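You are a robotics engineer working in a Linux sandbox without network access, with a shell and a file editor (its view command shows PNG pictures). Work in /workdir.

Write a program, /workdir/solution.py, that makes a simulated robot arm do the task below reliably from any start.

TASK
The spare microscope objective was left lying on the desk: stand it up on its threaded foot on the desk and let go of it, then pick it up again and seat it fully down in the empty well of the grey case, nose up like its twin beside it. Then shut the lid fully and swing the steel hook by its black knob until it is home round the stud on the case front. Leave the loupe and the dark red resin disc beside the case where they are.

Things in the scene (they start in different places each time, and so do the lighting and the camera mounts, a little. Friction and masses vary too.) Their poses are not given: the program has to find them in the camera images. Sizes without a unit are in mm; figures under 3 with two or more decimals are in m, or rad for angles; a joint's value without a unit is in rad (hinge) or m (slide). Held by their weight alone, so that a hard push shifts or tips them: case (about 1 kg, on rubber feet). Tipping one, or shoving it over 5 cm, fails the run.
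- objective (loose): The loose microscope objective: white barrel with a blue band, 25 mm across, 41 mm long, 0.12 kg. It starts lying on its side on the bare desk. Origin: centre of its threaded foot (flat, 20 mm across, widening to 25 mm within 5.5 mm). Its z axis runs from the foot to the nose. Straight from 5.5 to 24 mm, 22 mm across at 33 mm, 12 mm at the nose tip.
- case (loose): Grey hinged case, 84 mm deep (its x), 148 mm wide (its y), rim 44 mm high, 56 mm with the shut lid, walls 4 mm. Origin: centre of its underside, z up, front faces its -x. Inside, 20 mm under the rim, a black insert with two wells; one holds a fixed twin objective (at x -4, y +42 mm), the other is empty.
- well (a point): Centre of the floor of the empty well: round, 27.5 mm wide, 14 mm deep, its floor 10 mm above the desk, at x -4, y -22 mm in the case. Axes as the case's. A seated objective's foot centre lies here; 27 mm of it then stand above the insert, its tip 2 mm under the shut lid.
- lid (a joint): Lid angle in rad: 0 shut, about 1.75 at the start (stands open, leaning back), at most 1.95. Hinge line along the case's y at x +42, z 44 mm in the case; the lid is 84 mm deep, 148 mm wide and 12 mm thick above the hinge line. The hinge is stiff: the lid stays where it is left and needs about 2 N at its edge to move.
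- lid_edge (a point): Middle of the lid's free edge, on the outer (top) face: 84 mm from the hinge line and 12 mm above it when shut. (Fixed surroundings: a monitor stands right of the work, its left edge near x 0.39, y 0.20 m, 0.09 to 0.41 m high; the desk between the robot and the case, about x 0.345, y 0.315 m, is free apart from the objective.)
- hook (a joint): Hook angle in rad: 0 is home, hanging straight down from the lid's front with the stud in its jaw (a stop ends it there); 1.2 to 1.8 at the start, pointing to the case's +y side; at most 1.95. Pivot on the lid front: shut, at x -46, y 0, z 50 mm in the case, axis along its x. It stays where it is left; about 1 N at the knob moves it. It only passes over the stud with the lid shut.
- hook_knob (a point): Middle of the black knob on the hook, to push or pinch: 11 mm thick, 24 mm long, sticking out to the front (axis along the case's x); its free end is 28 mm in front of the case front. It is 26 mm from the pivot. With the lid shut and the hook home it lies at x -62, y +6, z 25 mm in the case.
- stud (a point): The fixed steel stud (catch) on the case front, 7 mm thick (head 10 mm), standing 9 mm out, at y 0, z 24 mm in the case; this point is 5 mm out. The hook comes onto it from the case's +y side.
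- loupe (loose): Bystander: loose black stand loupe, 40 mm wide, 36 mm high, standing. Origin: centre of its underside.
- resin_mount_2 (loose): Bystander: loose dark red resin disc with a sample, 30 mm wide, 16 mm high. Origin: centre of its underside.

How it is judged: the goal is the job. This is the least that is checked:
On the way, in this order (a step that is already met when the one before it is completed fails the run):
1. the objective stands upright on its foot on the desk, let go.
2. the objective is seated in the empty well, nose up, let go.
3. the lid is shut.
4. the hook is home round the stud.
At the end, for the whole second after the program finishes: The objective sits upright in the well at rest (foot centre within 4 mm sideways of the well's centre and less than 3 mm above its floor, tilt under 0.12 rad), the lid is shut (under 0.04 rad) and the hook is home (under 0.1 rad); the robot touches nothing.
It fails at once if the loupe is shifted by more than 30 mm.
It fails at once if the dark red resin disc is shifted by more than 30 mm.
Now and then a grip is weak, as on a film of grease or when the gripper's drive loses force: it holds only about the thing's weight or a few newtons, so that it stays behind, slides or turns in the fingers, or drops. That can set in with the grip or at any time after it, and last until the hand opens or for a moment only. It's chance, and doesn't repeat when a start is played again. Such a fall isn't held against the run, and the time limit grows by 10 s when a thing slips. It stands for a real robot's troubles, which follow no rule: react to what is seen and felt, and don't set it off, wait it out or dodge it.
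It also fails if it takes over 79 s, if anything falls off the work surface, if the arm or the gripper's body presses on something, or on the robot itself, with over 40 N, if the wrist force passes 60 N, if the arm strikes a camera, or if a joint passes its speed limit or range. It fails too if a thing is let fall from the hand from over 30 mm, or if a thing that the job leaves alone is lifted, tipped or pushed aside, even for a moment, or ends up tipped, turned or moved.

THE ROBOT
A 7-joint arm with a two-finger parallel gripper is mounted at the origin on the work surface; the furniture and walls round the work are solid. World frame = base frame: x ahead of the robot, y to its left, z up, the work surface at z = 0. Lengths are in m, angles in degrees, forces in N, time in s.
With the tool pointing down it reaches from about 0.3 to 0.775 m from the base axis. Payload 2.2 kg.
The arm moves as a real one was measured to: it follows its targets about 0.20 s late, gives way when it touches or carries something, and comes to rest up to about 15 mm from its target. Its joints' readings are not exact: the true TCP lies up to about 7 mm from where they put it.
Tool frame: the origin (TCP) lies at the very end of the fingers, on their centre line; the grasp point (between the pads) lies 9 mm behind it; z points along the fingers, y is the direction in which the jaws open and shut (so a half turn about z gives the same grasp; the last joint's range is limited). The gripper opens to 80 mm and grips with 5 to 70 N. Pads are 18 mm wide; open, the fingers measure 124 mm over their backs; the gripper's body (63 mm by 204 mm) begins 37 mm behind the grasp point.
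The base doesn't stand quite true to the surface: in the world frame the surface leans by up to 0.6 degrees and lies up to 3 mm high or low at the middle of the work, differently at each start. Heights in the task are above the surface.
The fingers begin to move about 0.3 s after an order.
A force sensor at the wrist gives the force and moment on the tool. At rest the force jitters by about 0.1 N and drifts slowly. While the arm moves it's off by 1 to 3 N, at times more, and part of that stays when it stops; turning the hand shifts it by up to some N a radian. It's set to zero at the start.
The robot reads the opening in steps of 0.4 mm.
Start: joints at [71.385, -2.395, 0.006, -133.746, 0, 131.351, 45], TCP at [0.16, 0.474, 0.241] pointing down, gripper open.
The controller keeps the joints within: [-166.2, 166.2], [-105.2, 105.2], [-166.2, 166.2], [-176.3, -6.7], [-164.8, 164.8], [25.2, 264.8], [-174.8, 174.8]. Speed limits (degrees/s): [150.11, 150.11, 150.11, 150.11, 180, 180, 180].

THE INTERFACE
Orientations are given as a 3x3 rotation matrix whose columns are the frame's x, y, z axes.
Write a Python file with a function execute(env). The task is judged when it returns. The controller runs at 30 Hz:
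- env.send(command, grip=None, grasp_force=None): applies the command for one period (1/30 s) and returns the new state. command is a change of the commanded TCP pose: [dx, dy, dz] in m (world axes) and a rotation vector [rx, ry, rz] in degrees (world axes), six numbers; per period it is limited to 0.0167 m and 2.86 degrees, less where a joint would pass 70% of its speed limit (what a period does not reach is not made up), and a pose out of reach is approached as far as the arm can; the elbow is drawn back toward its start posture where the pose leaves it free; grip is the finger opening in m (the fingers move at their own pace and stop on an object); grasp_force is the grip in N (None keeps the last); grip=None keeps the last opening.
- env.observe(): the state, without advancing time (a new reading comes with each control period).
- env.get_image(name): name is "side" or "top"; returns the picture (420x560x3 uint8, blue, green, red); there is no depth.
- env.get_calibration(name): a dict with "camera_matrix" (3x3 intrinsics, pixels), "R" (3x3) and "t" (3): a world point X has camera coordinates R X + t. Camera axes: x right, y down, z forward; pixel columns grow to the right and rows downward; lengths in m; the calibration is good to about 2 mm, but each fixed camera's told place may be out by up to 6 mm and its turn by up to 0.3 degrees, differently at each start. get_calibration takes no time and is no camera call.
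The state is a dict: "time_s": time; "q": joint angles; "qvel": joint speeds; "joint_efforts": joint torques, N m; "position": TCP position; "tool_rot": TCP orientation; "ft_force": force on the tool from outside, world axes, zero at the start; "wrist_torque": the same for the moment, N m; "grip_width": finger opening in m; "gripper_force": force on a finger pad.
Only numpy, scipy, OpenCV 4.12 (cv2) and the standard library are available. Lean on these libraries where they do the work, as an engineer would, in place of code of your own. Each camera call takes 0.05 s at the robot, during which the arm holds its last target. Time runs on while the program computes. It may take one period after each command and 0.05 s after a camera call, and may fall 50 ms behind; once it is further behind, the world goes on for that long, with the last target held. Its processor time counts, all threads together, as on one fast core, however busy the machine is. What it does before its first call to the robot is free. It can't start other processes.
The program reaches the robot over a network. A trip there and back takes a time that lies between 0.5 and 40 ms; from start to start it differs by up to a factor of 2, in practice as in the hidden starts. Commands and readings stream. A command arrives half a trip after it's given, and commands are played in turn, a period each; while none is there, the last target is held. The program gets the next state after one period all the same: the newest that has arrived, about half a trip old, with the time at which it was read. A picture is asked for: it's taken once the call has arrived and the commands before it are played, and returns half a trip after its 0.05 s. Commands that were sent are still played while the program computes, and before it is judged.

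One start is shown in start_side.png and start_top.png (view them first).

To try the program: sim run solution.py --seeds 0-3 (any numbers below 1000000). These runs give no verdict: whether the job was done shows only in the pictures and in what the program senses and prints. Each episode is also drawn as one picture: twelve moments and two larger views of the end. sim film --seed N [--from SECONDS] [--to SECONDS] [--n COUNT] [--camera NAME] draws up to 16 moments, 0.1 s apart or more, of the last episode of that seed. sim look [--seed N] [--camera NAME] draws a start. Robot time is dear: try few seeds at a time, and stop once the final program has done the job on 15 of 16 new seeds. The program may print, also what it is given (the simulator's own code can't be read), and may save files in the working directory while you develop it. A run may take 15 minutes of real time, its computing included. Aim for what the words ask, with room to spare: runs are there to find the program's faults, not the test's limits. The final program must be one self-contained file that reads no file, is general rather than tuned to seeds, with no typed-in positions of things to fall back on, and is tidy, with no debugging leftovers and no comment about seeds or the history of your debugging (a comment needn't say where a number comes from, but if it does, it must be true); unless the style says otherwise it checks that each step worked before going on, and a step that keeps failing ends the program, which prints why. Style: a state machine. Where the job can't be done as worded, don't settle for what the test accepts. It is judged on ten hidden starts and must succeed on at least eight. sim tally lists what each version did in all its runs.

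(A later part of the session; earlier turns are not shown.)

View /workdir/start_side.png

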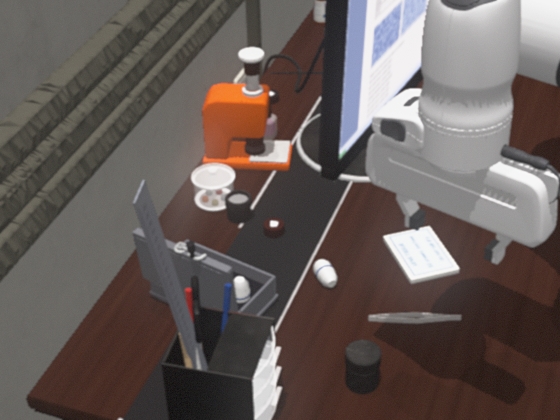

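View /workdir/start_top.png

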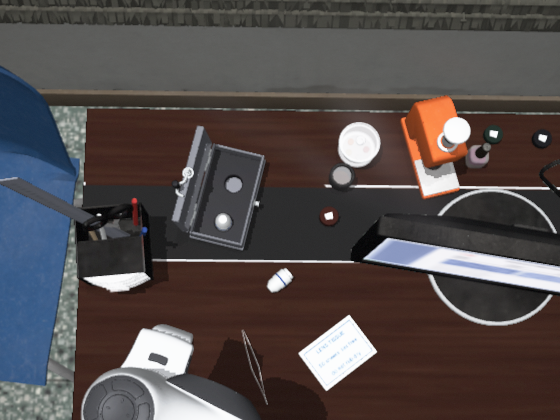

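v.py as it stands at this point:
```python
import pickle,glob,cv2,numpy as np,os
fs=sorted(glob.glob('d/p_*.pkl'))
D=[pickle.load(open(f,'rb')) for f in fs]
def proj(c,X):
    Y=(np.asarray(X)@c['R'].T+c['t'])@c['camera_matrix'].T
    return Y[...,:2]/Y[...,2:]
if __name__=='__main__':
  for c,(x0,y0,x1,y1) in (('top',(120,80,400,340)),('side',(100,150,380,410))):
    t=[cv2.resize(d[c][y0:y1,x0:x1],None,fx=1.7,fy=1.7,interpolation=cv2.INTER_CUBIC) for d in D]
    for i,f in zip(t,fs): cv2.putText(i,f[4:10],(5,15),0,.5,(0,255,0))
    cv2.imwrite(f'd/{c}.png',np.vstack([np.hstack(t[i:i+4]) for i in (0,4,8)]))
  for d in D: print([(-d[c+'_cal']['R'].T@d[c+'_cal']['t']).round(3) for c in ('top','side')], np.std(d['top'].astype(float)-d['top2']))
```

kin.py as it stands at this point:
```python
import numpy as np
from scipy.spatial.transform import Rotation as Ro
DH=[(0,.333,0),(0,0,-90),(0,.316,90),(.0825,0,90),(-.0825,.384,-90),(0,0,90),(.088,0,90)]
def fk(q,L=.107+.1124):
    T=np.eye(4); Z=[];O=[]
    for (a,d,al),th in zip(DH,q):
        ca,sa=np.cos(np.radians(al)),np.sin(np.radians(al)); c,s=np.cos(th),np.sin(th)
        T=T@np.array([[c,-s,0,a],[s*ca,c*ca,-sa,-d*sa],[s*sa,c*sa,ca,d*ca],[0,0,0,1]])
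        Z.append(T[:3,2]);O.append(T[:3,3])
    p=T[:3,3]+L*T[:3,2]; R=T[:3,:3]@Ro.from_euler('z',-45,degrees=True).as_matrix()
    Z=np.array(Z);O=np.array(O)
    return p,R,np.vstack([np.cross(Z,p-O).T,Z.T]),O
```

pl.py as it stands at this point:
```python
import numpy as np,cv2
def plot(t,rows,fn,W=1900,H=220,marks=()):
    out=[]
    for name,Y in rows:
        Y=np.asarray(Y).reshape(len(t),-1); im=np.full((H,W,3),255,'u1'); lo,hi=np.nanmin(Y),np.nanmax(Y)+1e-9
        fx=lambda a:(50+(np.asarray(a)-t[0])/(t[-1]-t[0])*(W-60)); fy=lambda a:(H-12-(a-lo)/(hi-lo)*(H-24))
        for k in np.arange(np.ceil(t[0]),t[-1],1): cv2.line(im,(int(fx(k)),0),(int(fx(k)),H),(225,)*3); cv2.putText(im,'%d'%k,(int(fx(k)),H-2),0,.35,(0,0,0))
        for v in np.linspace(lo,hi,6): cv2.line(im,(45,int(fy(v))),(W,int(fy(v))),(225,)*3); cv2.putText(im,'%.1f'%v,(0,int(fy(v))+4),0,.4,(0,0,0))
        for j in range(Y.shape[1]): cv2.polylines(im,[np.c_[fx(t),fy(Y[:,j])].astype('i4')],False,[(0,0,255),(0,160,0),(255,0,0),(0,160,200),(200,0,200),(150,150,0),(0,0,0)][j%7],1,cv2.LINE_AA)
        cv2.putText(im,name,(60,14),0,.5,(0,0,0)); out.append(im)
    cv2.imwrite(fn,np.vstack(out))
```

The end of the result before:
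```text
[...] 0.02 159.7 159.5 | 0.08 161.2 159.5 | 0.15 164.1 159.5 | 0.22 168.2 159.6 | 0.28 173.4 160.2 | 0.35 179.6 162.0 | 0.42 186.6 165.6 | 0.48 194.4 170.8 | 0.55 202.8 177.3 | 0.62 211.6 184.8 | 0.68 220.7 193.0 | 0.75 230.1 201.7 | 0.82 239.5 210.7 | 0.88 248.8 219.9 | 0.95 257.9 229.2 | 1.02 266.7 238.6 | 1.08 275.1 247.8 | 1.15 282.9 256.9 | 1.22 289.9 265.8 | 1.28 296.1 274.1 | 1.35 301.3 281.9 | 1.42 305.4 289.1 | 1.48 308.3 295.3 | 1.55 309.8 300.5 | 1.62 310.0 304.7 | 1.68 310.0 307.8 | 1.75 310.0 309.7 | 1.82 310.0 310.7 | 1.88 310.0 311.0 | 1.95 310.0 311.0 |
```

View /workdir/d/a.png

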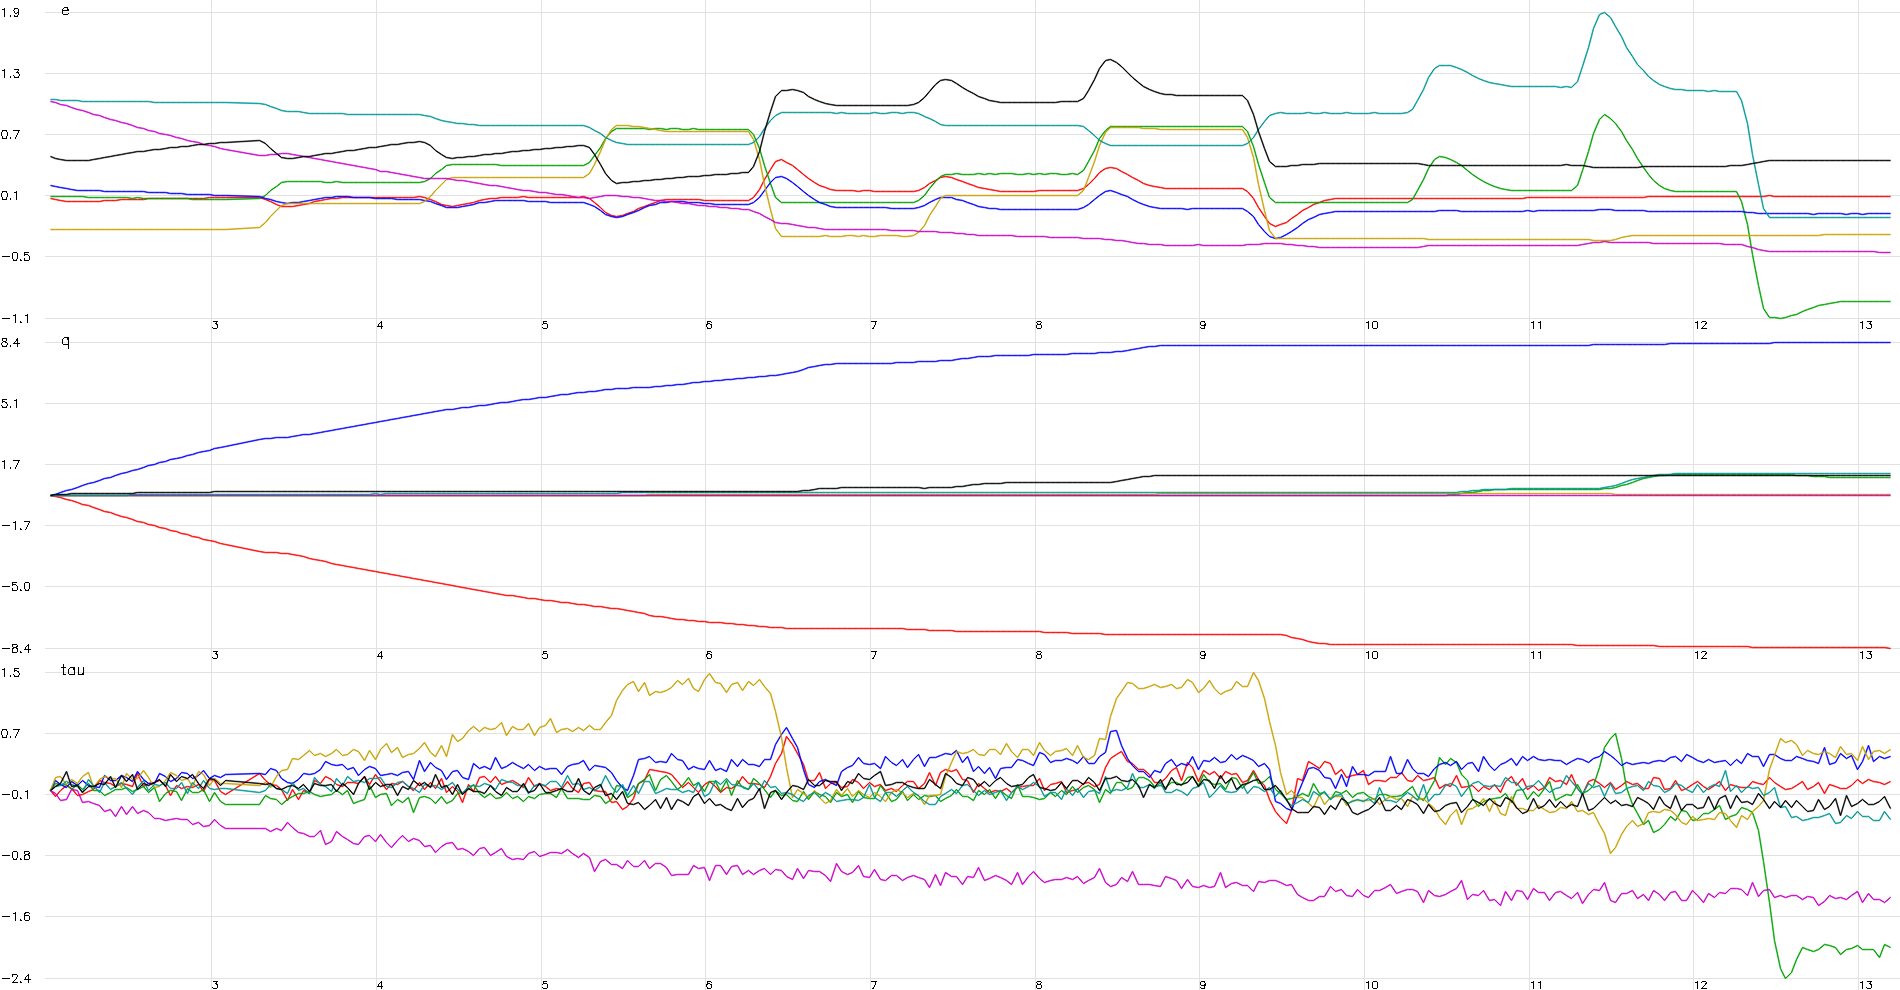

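```bash
cd /workdir; (cat kin.py; cat <<'E'
import pickle,glob
def tool(h,t=0):
    return (Ro.from_euler('z',h,degrees=True)*Ro.from_euler('y',-t,degrees=True)*Ro.from_euler('x',180,degrees=True))
def execute(env):
    np.set_printoptions(suppress=True,linewidth=200,precision=2)
    s=env.observe(); L=[]
    c=[s['position'].copy(),Ro.from_matrix(s['tool_rot'])]
    def step(d,g=None):
        s=env.send(d,grip=g); c[0]=c[0]+d[:3]; c[1]=Ro.from_rotvec(d[3:],degrees=True)*c[1]
        L.append(dict(s,c=c[0].copy(),cr=c[1].as_matrix())); return s
    def mvd(d,T,hold,g=None):
        u=np.linspace(0,1,int(T*30)+1)
        for k in np.diff(3*u**2-2*u**3): step(d*k,g)
        for k in range(int(hold*30)): step(np.zeros(6))
    def mv(p,R,T,hold=1.,g=None): mvd(np.r_[np.array(p)-c[0],(R*c[1].inv()).as_rotvec(degrees=True)],T,hold,g)
    def D():
        l=L[-1]; J=fk(np.radians(l['q']))[2]
        return np.degrees(np.linalg.pinv(J)@np.r_[l['c']-l['position'],Ro.from_matrix(l['cr']@l['tool_rot'].T).as_rotvec()])
    def ident():
        J=fk(np.radians(L[-1]['q']))[2]; d=J@np.radians([1.5,-2,1.5,2,3,3,3]); d[3:]=np.degrees(d[3:])
        r=[]
        for k in (1,-1):
            mvd(d*k,.5,.6); r.append(D())
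        print('q',L[-1]['q'],'\n half',(r[0]-r[1])/2,'\n mid',(r[0]+r[1])/2)
    mv([.33,.32,.1],tool(42),1.6,.5,0.); ident()
    mv([.33,.32,.2],tool(70),.8,0); mv([.49,.37,.2],tool(70),1,.3); ident()
    mv([.33,.32,.2],tool(42),1,0); mv([.33,.32,.06],tool(42),1,0); mv([.33,.32,.06],tool(42,45),1.6,.5); ident()
    pickle.dump(L,open('d/id%d.pkl'%len(glob.glob('d/id*')),'wb'))
E
) > dyn.py; sim run dyn.py --seeds 1-2
```

```bash
cd /workdir; cat > a2.py <<'E'
from v import *
L,I,C=pickle.load(open('d/dyn.pkl','rb'))
t=[]
for d in D[:6]:
    p=proj(d['top_cal'],[.345,.315,.012]).astype(int); t.append(d['top'][p[1]-36:p[1]+36,p[0]-36:p[0]+36])
s=[]
for d in D[:4]:
    p=proj(d['side_cal'],[.345,.315,.012]).astype(int); s.append(d['side'][p[1]-36:p[1]+36,p[0]-36:p[0]+36])
for i in (1,3):
    p=proj(C['side'],[.345,.315,.012]).astype(int); s.append(I[i]['side'][p[1]-36:p[1]+36,p[0]-36:p[0]+36])
cv2.imwrite('d/z.png',cv2.resize(np.vstack([np.hstack(t),np.hstack(s)]),None,fx=4.5,fy=4.5,interpolation=cv2.INTER_NEAREST))
print(s[-1][36,15:50].tolist()); print(t[0][30,15:55].tolist())
E
python3 a2.py
```

View /workdir/d/z.png

```text
seed 1: ran (16.22 s)
  peaks (forces smoothed over 0.04 s; joint_speed as a share of its limit): {'wrist_N': 1.07, 'joint_speed': 0.4}
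  printed:
    q [  49.15    9.7    -4.61 -145.41    2.45  155.66   46.48] 
     half [ 0.02 -0.13  0.18 -0.1   0.84  0.74  0.53] 
     mid [-0.03 -0.37  0.07  0.01  0.19 -0.21 -0.13]
    q [  38.6    19.21   -1.71 -111.69    1.53  131.49   12.13] 
     half [-0.08  0.04  0.12 -0.05  0.86  0.8   0.58] 
     mid [ 0.04 -0.32  0.06  0.08  0.07 -0.28  0.02]
    q [  49.55   35.11   -3.3  -157.96    2.99  238.33   49.13] 
     half [ 0.35 -0.1   0.35  0.08  1.27  0.63  0.59] 
     mid [ 0.07 -0.38  0.02 -0.13  0.12  0.12 -0.03]
seed 2: ran (16.22 s)
  peaks (forces smoothed over 0.04 s; joint_speed as a share of its limit): {'wrist_N': 1.08, 'joint_speed': 0.4}
  printed:
    q [  49.16    9.69   -4.61 -145.42    2.46  155.66   46.48] 
     half [ 0.01 -0.13  0.18 -0.1   0.84  0.74  0.53] 
     mid [-0.03 -0.37  0.07  0.01  0.19 -0.21 -0.13]
    q [  38.59   19.21   -1.71 -111.7     1.53  131.49   12.13] 
     half [-0.08  0.03  0.12 -0.05  0.86  0.79  0.58] 
     mid [ 0.04 -0.32  0.06  0.08  0.07 -0.28  0.02]
    q [  49.54   35.11   -3.3  -157.96    2.99  238.33   49.14] 
     half [ 0.35 -0.1   0.35  0.08  1.27  0.63  0.59] 
     mid [ 0.07 -0.38  0.02 -0.13  0.13  0.12 -0.03]
seed 1 drawn, picture: /workdir/pics/film_15_1.png
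seed 2 drawn, picture: /workdir/pics/film_15_2.png
2 run
```

```text
[[246, 246, 246], [245, 245, 245], [237, 239, 238], [219, 219, 219], [195, 194, 195], [169, 170, 170], [157, 158, 158], [153, 154, 154], [151, 151, 152], [148, 148, 147], [143, 139, 139], [136, 130, 128], [127, 119, 116], [114, 104, 104], [92, 84, 88], [70, 64, 79], [57, 57, 78], [46, 53, 77], [38, 49, 76], [39, 51, 76], [39, 49, 75], [39, 48, 72], [38, 48, 73], [38, 47, 72], [38, 48, 72], [40, 46, 73], [41, 48, 75], [40, 48, 75], [40, 46, 74], [41, 52, 76], [39, 51, 75], [38, 46, 69], [33, 41, 60], [32, 37, 54], [30, 35, 48]]
[[31, 39, 64], [31, 40, 64], [32, 40, 64], [32, 40, 63], [33, 41, 64], [32, 40, 64], [32, 40, 64], [33, 40, 65], [33, 41, 64], [31, 39, 63], [31, 39, 62], [32, 40, 63], [33, 41, 64], [32, 40, 64], [33, 42, 66], [33, 41, 63], [30, 39, 62], [31, 40, 63], [29, 39, 62], [31, 40, 63], [31, 39, 62], [31, 39, 62], [33, 40, 62], [33, 40, 63], [32, 41, 64], [31, 39, 63], [31, 40, 63], [31, 41, 63], [28, 38, 60], [30, 40, 61], [31, 40, 62], [30, 39, 61], [30, 40, 61], [30, 39, 61], [32, 40, 62], [30, 39, 60], [30, 40, 61], [31, 40, 62], [31, 40, 62], [31, 39, 61]]
```

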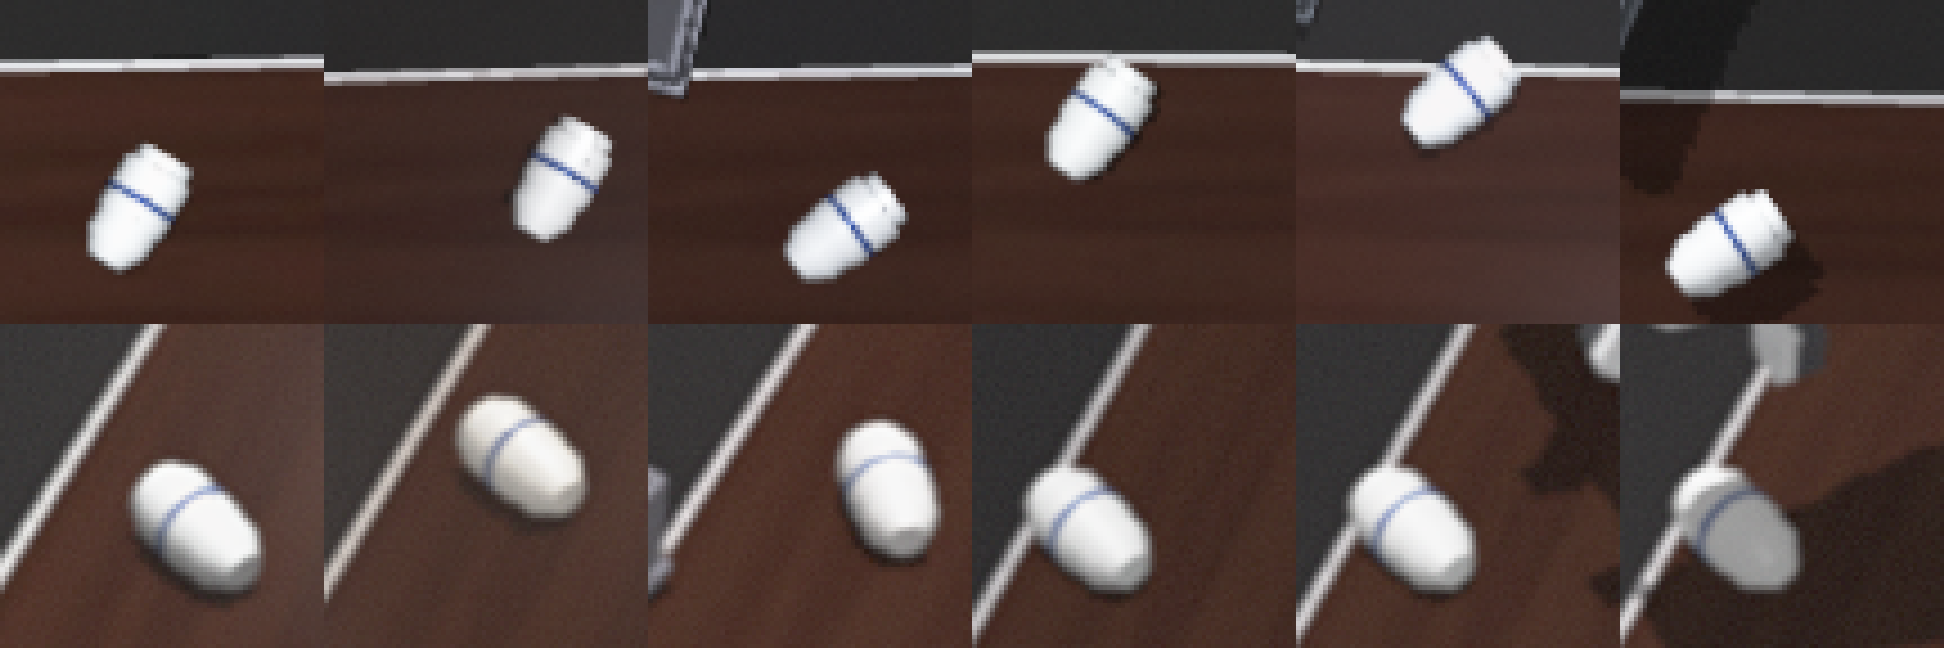

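```bash
cd /workdir; cat > fit.py <<'E'
from kin import *
from pl import *
import pickle
from scipy.optimize import least_squares
np.set_printoptions(suppress=True,linewidth=200,precision=3)
L1=pickle.load(open('d/dyn.pkl','rb'))[0][:395]; L2=pickle.load(open('d/id0.pkl','rb'))
def ik(L,k=.4):
    q=np.radians(L[0]['q']); out=[]; t0=0
    for l in L:
        p,R,J,_=fk(q,.2192); P=np.linalg.pinv(J); n=(np.eye(7)-P@J)[:,2]
        q=q-n/ max(n[2],.2)*q[2]*k/30
        for _ in range(2):
            p,R,J,_=fk(q,.2192); q=q+np.linalg.pinv(J)@np.r_[l['c']-p,Ro.from_matrix(l['cr']@R.T).as_rotvec()]
        out.append(np.degrees(q))
    return np.array(out)
def simj(t,qc,q0,P):
    wn,z,d,b,tau=P; dt=1/150; ts=np.arange(0,t[-1]+dt,dt); u=np.interp(ts-tau,t,qc).tolist(); q=q0;v=0;o=[]
    for uu in u:
        v=(v+dt*wn*wn*(uu-q-b))/(1+dt*2*z*wn); f=dt*wn*wn*d/(1+dt*2*z*wn)
        v=0 if abs(v)<f else v-f*(1 if v>0 else -1); q+=v*dt; o.append(q)
    return np.interp(t,ts,o)
S=[]
for L in (L1,L2):
    t=np.array([l['time_s'] for l in L]); q=np.array([l['q'] for l in L]); qc=ik(L)
    J=np.array([fk(np.radians(x))[2] for x in q]); S.append((t,q,qc))
    print((qc-q)[::60].round(1))
for j in range(7):
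    r=least_squares(lambda P:np.concatenate([simj(t,qc[:,j],q[0,j],P)-q[:,j] for t,q,qc in S]),[10,.8,.5,0.01,.05],diff_step=1e-2,loss='soft_l1',f_scale=.1)
    print(j+1,r.x,np.std(r.fun).round(3),'lag',r.x[4]+2*r.x[1]/r.x[0])
E
python3 fit.py
```

```text
[[-0.  -0.  -0.  -0.  -0.   0.   0. ]
 [-1.4  0.1  1.7 -0.2  0.8  1.1  0.7]
 [-1.3  0.2  1.5  0.   0.   0.9  0.8]
 [-1.1  0.8  1.2  0.7 -0.3  0.6  0.5]
 [-0.9  0.3  1.   0.1 -0.5  0.8  1.2]
 [-0.7  0.   0.7 -0.3 -0.6  0.9  0.5]
 [-0.7  0.2  0.7 -0.3 -0.6  1.2  0.6]]
[[-0.  -0.  -0.  -0.  -0.   0.   0. ]
 [-1.6  0.3  1.7  0.2  0.8  0.8 -0.5]
 [-0.9 -0.2  0.8  0.1 -1.1 -1.  -0.5]
 [-1.4  7.8  0.1 10.9  1.  -4.5 -2.6]
 [-0.5  0.6 -0.8 -0.7 -1.4 -1.6 -1.7]
 [ 0.5  5.3 -0.3 -1.6 -1.1  7.5  1.6]
 [ 0.9  6.3  0.1  0.8  1.8 11.7  0.7]
 [-1.2  0.1  0.6 -1.3  0.1 -0.5 -1.2]]
1 [6.843 0.476 0.893 0.033 0.018] 0.416 lag 0.1567037015887558
2 [19.054  1.037  0.424 -0.134  0.185] 0.454 lag 0.29385449560319643
3 [7.324 0.564 0.471 0.404 0.06 ] 0.469 lag 0.21401306736880676
4 [9.901 0.857 0.28  0.123 0.132] 0.41 lag 0.30557419769883964
5 [16.505  1.482  0.914  0.053  0.106] 0.203 lag 0.28523824247453394
6 [28.872  1.715  1.054 -0.082  0.125] 0.319 lag 0.24342833514417775
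7 [32.999  2.203  0.952  0.163  0.116] 0.374 lag 0.2493054196544724
```

```bash
cd /workdir; cat > p_head.py <<'E'
"""Stand the spare objective up, seat it in its case, shut the lid and swing the hook home.

The hand is too wide to grip the objective at a slant where it lies, so it is first turned on the
desk until its nose points at the robot. Gripped there at 45 degrees, a half turn of the wrist
stands it up. Each time it is put down and seen again, the offset between the top camera and the
arm is corrected. Heights are found by touch. Lengths are in m, angles in rad.
"""
from collections import deque
from dataclasses import dataclass

import cv2
import numpy as np
from scipy import ndimage
from scipy.optimize import least_squares
from scipy.spatial.transform import Rotation

MM = 1e-3
DEG = np.pi / 180
UP = np.array([0.0, 0.0, 1.0])

# The objective: (height above the foot, radius) along its outline.
PROFILE = np.array([[0, 10], [5.5, 12.5], [24, 12.5], [33, 11], [41, 6]]) * MM
RADIUS = 12.5 * MM
LENGTH = 41 * MM

# The case, in its own frame.
HALF_DEPTH, HALF_WIDTH, WALL = 42 * MM, 74 * MM, 4 * MM
RIM_Z, INSERT_Z = 44 * MM, 24 * MM
WELL = np.array([-4, -22, 10]) * MM
TWIN = np.array([-4, 42, 10]) * MM
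WELL_RADIUS = 13.75 * MM
LID_DEPTH, LID_THICKNESS, LID_MAX = 84 * MM, 12 * MM, 1.95
HOOK_PIVOT_Z, KNOB_ARM, KNOB_RADIUS = 50 * MM, 26 * MM, 5.5 * MM
KNOB_HOME = np.array([-62, 6, 25]) * MM


class StepFailed(Exception):
    """A step did not work; the message says why."""


def heading_vector(heading):
    return np.array([np.cos(heading), np.sin(heading), 0.0])


def wrap(angle):
    return (angle + np.pi) % (2 * np.pi) - np.pi


E
cat > p_vis.py <<'E'
# ---------------------------------------------------------------------------------- vision

class Picture:
    """One picture with its calibration. Only blue is kept: the desk is darkest in it."""

    def __init__(self, image, calibration):
        self.blue = image[..., 0].astype(np.float32)
        self.K, self.R, self.t = (np.asarray(calibration[k]) for k in ("camera_matrix", "R", "t"))

    def project(self, points):
        pixels = (np.asarray(points) @ self.R.T + self.t) @ self.K.T
        return pixels[..., :2] / pixels[..., 2:]

    def on_plane(self, pixel, z):
        eye = -self.R.T @ self.t
        ray = self.R.T @ np.linalg.solve(self.K, [*pixel, 1.0])
        return eye + ray * (z - eye[2]) / ray[2]

    def sample(self, pixels):
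        return ndimage.map_coordinates(self.blue, [pixels[..., 1], pixels[..., 0]],
                                       order=1, mode="nearest")

    def edges(self, pixels, normals, reach):
        """The steepest fall from bright to dark along each normal, and its slope per pixel."""
        step, margin = 0.2, 8
        count = round(reach / step) + margin
        offsets = step * np.arange(-count, count + 1)
        profiles = self.sample(pixels[:, None] + offsets[:, None] * normals[:, None])
        fall = -ndimage.gaussian_filter1d(profiles, 2.0, axis=1, order=1)[:, margin:-margin] / step
        best = offsets[margin:-margin][fall.argmax(axis=1)]
        return pixels + best[:, None] * normals, fall.max(axis=1)

    def blobs(self):
        """Bright patches of about the objective's size, each as an array of pixels."""
        disc = cv2.getStructuringElement(cv2.MORPH_ELLIPSE, (7, 7))
        found = []
        for level in (105, 150, 195):
            mask = (self.blue > level).astype(np.uint8)
            mask = cv2.morphologyEx(mask, cv2.MORPH_OPEN, disc)
            count, labels, stats, centres = cv2.connectedComponentsWithStats(mask)
            for i in range(1, count):
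                x, y, w, h, area = stats[i]
                is_new = all(np.linalg.norm(b.mean(axis=0) - centres[i]) > 3 for b in found)
                if 110 < area < 520 and max(w, h) < 40 and is_new:
                    found.append(np.argwhere(labels[y:y + h, x:x + w] == i)[:, ::-1] + (x, y))
        return found


@dataclass
class Objective:
    """The objective as seen: heading is the way its nose points, None when it stands."""
    foot: np.ndarray
    heading: float | None
    match: float = 0.0

    @property
    def upright(self):
        return self.heading is None

    def point(self, height):
        """The point on its axis at this height above the foot."""
        return self.foot + height * (UP if self.upright else heading_vector(self.heading))

    def surface(self):
        axis = self.point(1.0) - self.foot
        u = heading_vector(0.0) if self.upright else UP
        turn = np.linspace(0, 2 * np.pi, 24, endpoint=False)[:, None]
        ring = np.cos(turn) * u + np.sin(turn) * np.cross(axis, u)
        return np.vstack([self.point(z) + r * ring for z, r in PROFILE])

    def moved(self, change):
        """Shifted by change[:2] in mm and turned about its middle by change[2] in degrees."""
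        foot = self.foot + np.r_[change[:2], 0] * MM
        if self.upright:
            return Objective(foot, None)
        heading = self.heading + change[2] * DEG
        swing = LENGTH / 2 * (heading_vector(self.heading) - heading_vector(heading))
        return Objective(foot + swing, heading)


def outline(pixels, count=48):
    """Evenly spaced points on the convex hull of the pixels, and their outward normals."""
    hull = cv2.convexHull(pixels.astype(np.float32))[:, 0].astype(float)
    hull = np.vstack([hull, hull[:1]])
    run = np.r_[0, np.cumsum(np.linalg.norm(np.diff(hull, axis=0), axis=1))]
    at = np.linspace(0, run[-1], count, endpoint=False)
    points = np.c_[np.interp(at, run, hull[:, 0]), np.interp(at, run, hull[:, 1])]
    along = np.roll(points, -1, axis=0) - np.roll(points, 1, axis=0)
    return points, along[:, ::-1] * (1, -1) / np.linalg.norm(along, axis=1, keepdims=True)


def fit_objective(picture, objective, reaches=(3.0, 1.6)):
    """Fit the silhouette to the picture's edges; match is the share of it that lies on one."""
    turn = np.linspace(0, 2 * np.pi, 120, endpoint=False)
    directions = np.array([np.cos(turn), np.sin(turn)])
    for reach in reaches:
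        edges, slope = picture.edges(*outline(picture.project(objective.surface())), reach)
        extent = edges @ directions

        def misfit(change):
            support = (picture.project(objective.moved(change).surface()) @ directions).max(axis=0)
            return (extent - support).max(axis=1)

        fit = least_squares(lambda c: np.r_[misfit(c) * (slope > 15), 0.01 * c], np.zeros(3),
                            loss="cauchy", f_scale=0.5, ftol=1e-2, max_nfev=8)
        match = np.mean((slope > 15) * np.exp(-(misfit(fit.x) / 0.9) ** 2))
        objective = objective.moved(fit.x)
    objective.match = match
    return objective


def explain_blob(picture, blob, floor):
    """The pose, standing or lying at height floor, that best explains a bright patch."""
    centre = blob.mean(axis=0)
    variances, axes = np.linalg.eigh(np.cov(blob.T))
    guesses = []
    if variances[1] < 2.0 * variances[0]:
        guesses.append(Objective(picture.on_plane(centre, floor + 19 * MM) - 19 * MM * UP, None))
    if variances[1] > 1.4 * variances[0]:
        middle = picture.on_plane(centre, floor + RADIUS)
        dx, dy, _ = picture.on_plane(centre + axes[:, 1], floor + RADIUS) - middle
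        for heading in np.arctan2(dy, dx) + np.array([0, np.pi]):
            guesses.append(Objective(middle - 19 * MM * heading_vector(heading), heading))
    return max((fit_objective(picture, guess) for guess in guesses), key=lambda o: o.match)


@dataclass
class Case:
    """The pose of the case."""
    origin: np.ndarray
    yaw: float

    @property
    def axes(self):
        c, s = np.cos(self.yaw), np.sin(self.yaw)
        return np.array([[c, -s, 0], [s, c, 0], [0, 0, 1]])

    def to_world(self, points):
        return self.origin + np.asarray(points) @ self.axes.T

    def to_local(self, points):
        return (np.asarray(points) - self.origin) @ self.axes

    def contains(self, point):
        return bool(np.all(np.abs(self.to_local(point)[:2]) < (HALF_DEPTH, HALF_WIDTH)))


def lid_point(angle, along, y, height=LID_THICKNESS):
    """In the case's frame, the lid's point this far from the hinge and this high above it."""
    c, s = np.cos(angle), np.sin(angle)
    return np.stack(np.broadcast_arrays(HALF_DEPTH - along * c + height * s, y,
                                        RIM_Z + along * s + height * c), axis=-1)


def rim_line():
    """Points along the middle of the front and side rims, and their outward normals."""
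    x, y = HALF_DEPTH - WALL / 2, HALF_WIDTH - WALL / 2
    points = [(-x, v, RIM_Z) for v in np.linspace(-0.9 * y, 0.9 * y, 28)]
    normals = [(-1.0, 0, 0)] * len(points)
    for side in (-1.0, 1.0):
        points += [(u, side * y, RIM_Z) for u in np.linspace(-0.8 * x, 0.8 * x, 14)]
        normals += [(0, side, 0)] * 14
    return np.array(points), np.array(normals)


def fit_case(picture, case):
    """Refine the pose on both edges of the rim and on the outline of the empty well's floor."""
    rim, out = rim_line()
    radial = np.array([heading_vector(a) for a in np.linspace(0, 2 * np.pi, 36, endpoint=False)])
    eye = case.to_local(-picture.R.T @ picture.t)
    well = WELL + WELL_RADIUS * radial
    well[radial @ (eye - WELL) > 0, 2] = INSERT_Z  # on the camera's side the mouth hides the floor
    points = np.vstack([rim + out * WALL / 2, rim - out * WALL / 2, well])
    outward = np.vstack([out, -out, radial])

    def moved(change):
        return Case(case.origin + np.r_[change[:2], 0] * MM, case.yaw + change[2] * DEG)

    for reach in (2.0, 1.4, 1.0):
        pixels = picture.project(case.to_world(points))
        normals = picture.project(case.to_world(points + MM * outward)) - pixels
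        normals /= np.linalg.norm(normals, axis=1, keepdims=True)
        edges, slope = picture.edges(pixels, normals, reach)
        weight = np.clip(slope / 25, 0, 1)
        fit = least_squares(
            lambda c: weight * ((picture.project(moved(c).to_world(points)) - edges) * normals).sum(1),
            np.zeros(3), loss="cauchy", f_scale=0.5, ftol=1e-3)
        case = moved(fit.x)
    return case


def find_case(picture):
    """Try each bright patch as the twin objective, and look round it for the case's rim."""
    rim, out = rim_line()
    bands = np.stack([rim, rim - 5 * MM * out, rim + 5 * MM * out]) - TWIN * (1, 1, 0)
    yaws = np.arange(-180, 180, 1.5) * DEG
    turned = np.stack([Case(np.zeros(3), yaw).to_world(bands) for yaw in yaws])
    best_score, best = 0.0, None
    for blob in picture.blobs():
        twin = picture.on_plane(blob.mean(axis=0), 33 * MM) * (1, 1, 0)
        ridge, inside, outside = picture.sample(picture.project(twin + turned)).transpose(1, 0, 2)
        scores = np.clip(ridge - (inside + outside) / 2, -20, 20).mean(axis=1)
        if scores.max() > best_score:
            yaw = yaws[scores.argmax()]
            best_score, best = scores.max(), Case(Case(twin, yaw).to_world(-TWIN * (1, 1, 0)), yaw)
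    if best_score < 10:
        raise StepFailed("the case is not in the picture")
    return fit_case(picture, best)


def find_open_lid(picture, case):
    """The angle at which the lid's front face, which then looks up, is a bright strip."""
    angles = np.arange(1.4, LID_MAX + 0.02, 0.01)[:, None]
    y = np.r_[np.linspace(-68, -14, 14), np.linspace(50, 68, 5)] * MM

    def brightness(height):
        pixels = picture.project(case.to_world(lid_point(angles, LID_DEPTH, y, height)))
        return picture.sample(pixels).mean(axis=1)

    scores = (brightness(LID_THICKNESS - 2 * MM) - brightness(LID_THICKNESS + 2 * MM)
              + brightness(2 * MM) - brightness(-2 * MM))
    return float(angles[scores.argmax(), 0])


E
cat > tv.py <<'E'
exec(open('p_head.py').read()+open('p_vis.py').read())
from v import D,fs
import time
np.set_printoptions(suppress=True,linewidth=200,precision=1)
T=[]
for d in D:
    P=Picture(d['top'],d['top_cal']); t=time.time(); c=find_case(P); a=find_open_lid(P,c); t1=time.time()
    tw=fit_objective(P,Objective(c.to_world(TWIN),None))
    os_=[explain_blob(P,b,0) for b in P.blobs()]; t2=time.time()
    o=max([o for o in os_ if not o.upright],key=lambda o:o.match)
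    S=Picture(d['side'],d['side_cal']); so=fit_objective(S,o,(10,6,3,1.6))
    print(c.origin*1e3,round(c.yaw/DEG,1),round(a,2),'twin',c.to_local(tw.foot)*1e3,round(tw.match,2),'obj',o.point(.015)*1e3,round(o.heading/DEG%360),round(o.match,2),'side',(so.point(.015)-o.point(.015))*1e3,round((so.heading-o.heading)/DEG),round(so.match,2),[('U' if o.upright else 'L')+'%.2f'%o.match for o in os_],'%.2f %.2f'%(t1-t,t2-t1))
    k=3; x0,y0=140,90; im=cv2.resize(d['top'][y0:y0+220,x0:x0+165],None,fx=k,fy=k,interpolation=cv2.INTER_CUBIC)
    for p in np.vstack([P.project(c.to_world(rim_line()[0])),outline(P.project(o.surface()),20)[0],P.project(c.to_world(lid_point(a,.084,np.linspace(-.074,.074,12))))]):
        cv2.circle(im,tuple(((p-(x0,y0)+.5)*k-.5).round().astype(int)),1,(0,0,255),-1)
    T.append(im)
cv2.imwrite('d/z.png',np.vstack([np.hstack(T[i:i+4]) for i in (0,4,8)]))
E
OMP_NUM_THREADS=1 python3 tv.py
```

View /workdir/d/z.png

```text
[484.7 402.5   0. ] 70.8 1.8 twin [-3.7 41.5 10. ] 0.78 obj [335.1 323.1  12.5] 149 0.89 side [-1.   1.4  0. ] -2 0.84 ['L0.37', 'U0.65', 'U0.58', 'L0.36', 'L0.36', 'U0.80', 'L0.89', 'L0.22', 'U0.28', 'L0.24', 'L0.08'] 0.23 0.66
[500.2 390.1   0. ] 69.3 1.73 twin [-3.6 41.6 10. ] 0.86 obj [344.3 288.   12.5] 149 0.91 side [-0.4  7.   0. ] 1 0.89 ['L0.36', 'L0.30', 'U0.55', 'U0.60', 'L0.34', 'U0.86', 'L0.89', 'L0.91'] 0.13 0.43
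[454.  383.9   0. ] 76.1 1.8 twin [-4. 42. 10.] 0.71 obj [325.5 300.4  12.5] 126 0.88 side [0.5 2.2 0. ] -1 0.77 ['L0.32', 'U0.63', 'U0.60', 'L0.36', 'L0.42', 'U0.73', 'L0.88', 'L0.36', 'L0.06', 'L0.14', 'L0.08'] 0.18 0.97
[487.9 389.    0. ] 67.0 1.76 twin [-3.8 41.9 10. ] 0.95 obj [364.6 325.6  12.5] 145 0.85 side [-8.7  9.2  0. ] 0 0.86 ['U0.59', 'L0.12', 'U0.54', 'U0.94', 'L0.85', 'L0.20', 'L0.40', 'L0.21'] 0.18 0.65
[479.5 389.1   0. ] 73.0 1.8 twin [-3.5 41.9 10. ] 0.91 obj [373.5 312.3  12.5] 131 0.83 side [0.9 0.2 0. ] 1 0.77 ['L0.41', 'U0.63', 'U0.49', 'L0.37', 'L0.36', 'U0.93', 'L0.83', 'L0.32', 'U0.29', 'L0.23', 'L0.21', 'L0.10', 'L0.34', 'L0.30'] 0.19 0.87
[448.2 393.4   0. ] 67.5 1.84 twin [-4.9 42.3 10. ] 0.78 obj [320.5 329.5  12.5] 124 0.92 side [17.6  2.7  0. ] 2 0.91 ['L0.27', 'U0.62', 'L0.38', 'U0.77', 'L0.92', 'L0.20', 'L0.14', 'L0.51'] 0.09 0.46
[493.5 395.    0. ] 68.0 1.83 twin [-3.8 41.4 10. ] 0.93 obj [347.4 304.3  12.5] 127 0.9 side [ 5.5 -0.3  0. ] -2 0.89 ['L0.39', 'U0.63', 'U0.59', 'L0.34', 'U0.94', 'L0.90', 'L0.37', 'L0.12', 'L0.43', 'L0.27'] 0.11 0.49
[490.3 399.1   0. ] 71.4 1.65 twin [-3.9 41.5 10. ] 0.63 obj [323.2 303.4  12.5] 122 0.87 side [1.1 1.2 0. ] -2 0.83 ['L0.37', 'U0.66', 'U0.55', 'L0.33', 'U0.66', 'L0.87', 'U0.27', 'L0.12', 'L0.27'] 0.10 0.46
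[466.6 401.5   0. ] 79.2 1.68 twin [-3.8 41.6 10. ] 0.75 obj [364.9 299.9  12.5] 133 0.81 side [ -0.5 -10.7   0. ] 0 0.84 ['L0.35', 'U0.63', 'U0.58', 'L0.36', 'L0.39', 'U0.75', 'L0.81', 'L0.22', 'L0.37', 'L0.16', 'L0.26'] 0.13 0.70
[469.1 391.4   0. ] 68.4 1.7 twin [-3.9 41.6 10. ] 0.9 obj [358.5 322.4  12.5] 122 0.92 side [ 0.3 11.6  0. ] 1 0.91 ['U0.62', 'L0.35', 'U0.88', 'L0.92', 'L0.39', 'L0.23'] 0.13 0.34
[472.5 410.    0. ] 81.7 1.75 twin [-4.  41.5 10. ] 0.93 obj [331.7 310.6  12.5] 134 0.91 side [ 2.6 -9.7  0. ] 1 0.81 ['L0.40', 'U0.61', 'U0.54', 'L0.38', 'L0.34', 'U0.91', 'L0.89', 'L0.35', 'U0.24', 'L0.24', 'L0.17', 'U0.57', 'L0.91'] 0.15 0.75
[502.5 391.7   0. ] 79.0 1.66 twin [-4.1 41.6 10. ] 0.88 obj [361.7 326.5  12.5] 151 0.88 side [-8.  14.3  0. ] 0 0.8 ['L0.29', 'U0.66', 'U0.37', 'L0.39', 'L0.35', 'U0.89', 'L0.88', 'L0.17', 'L0.14', 'L0.21', 'L0.02'] 0.12 0.53
```

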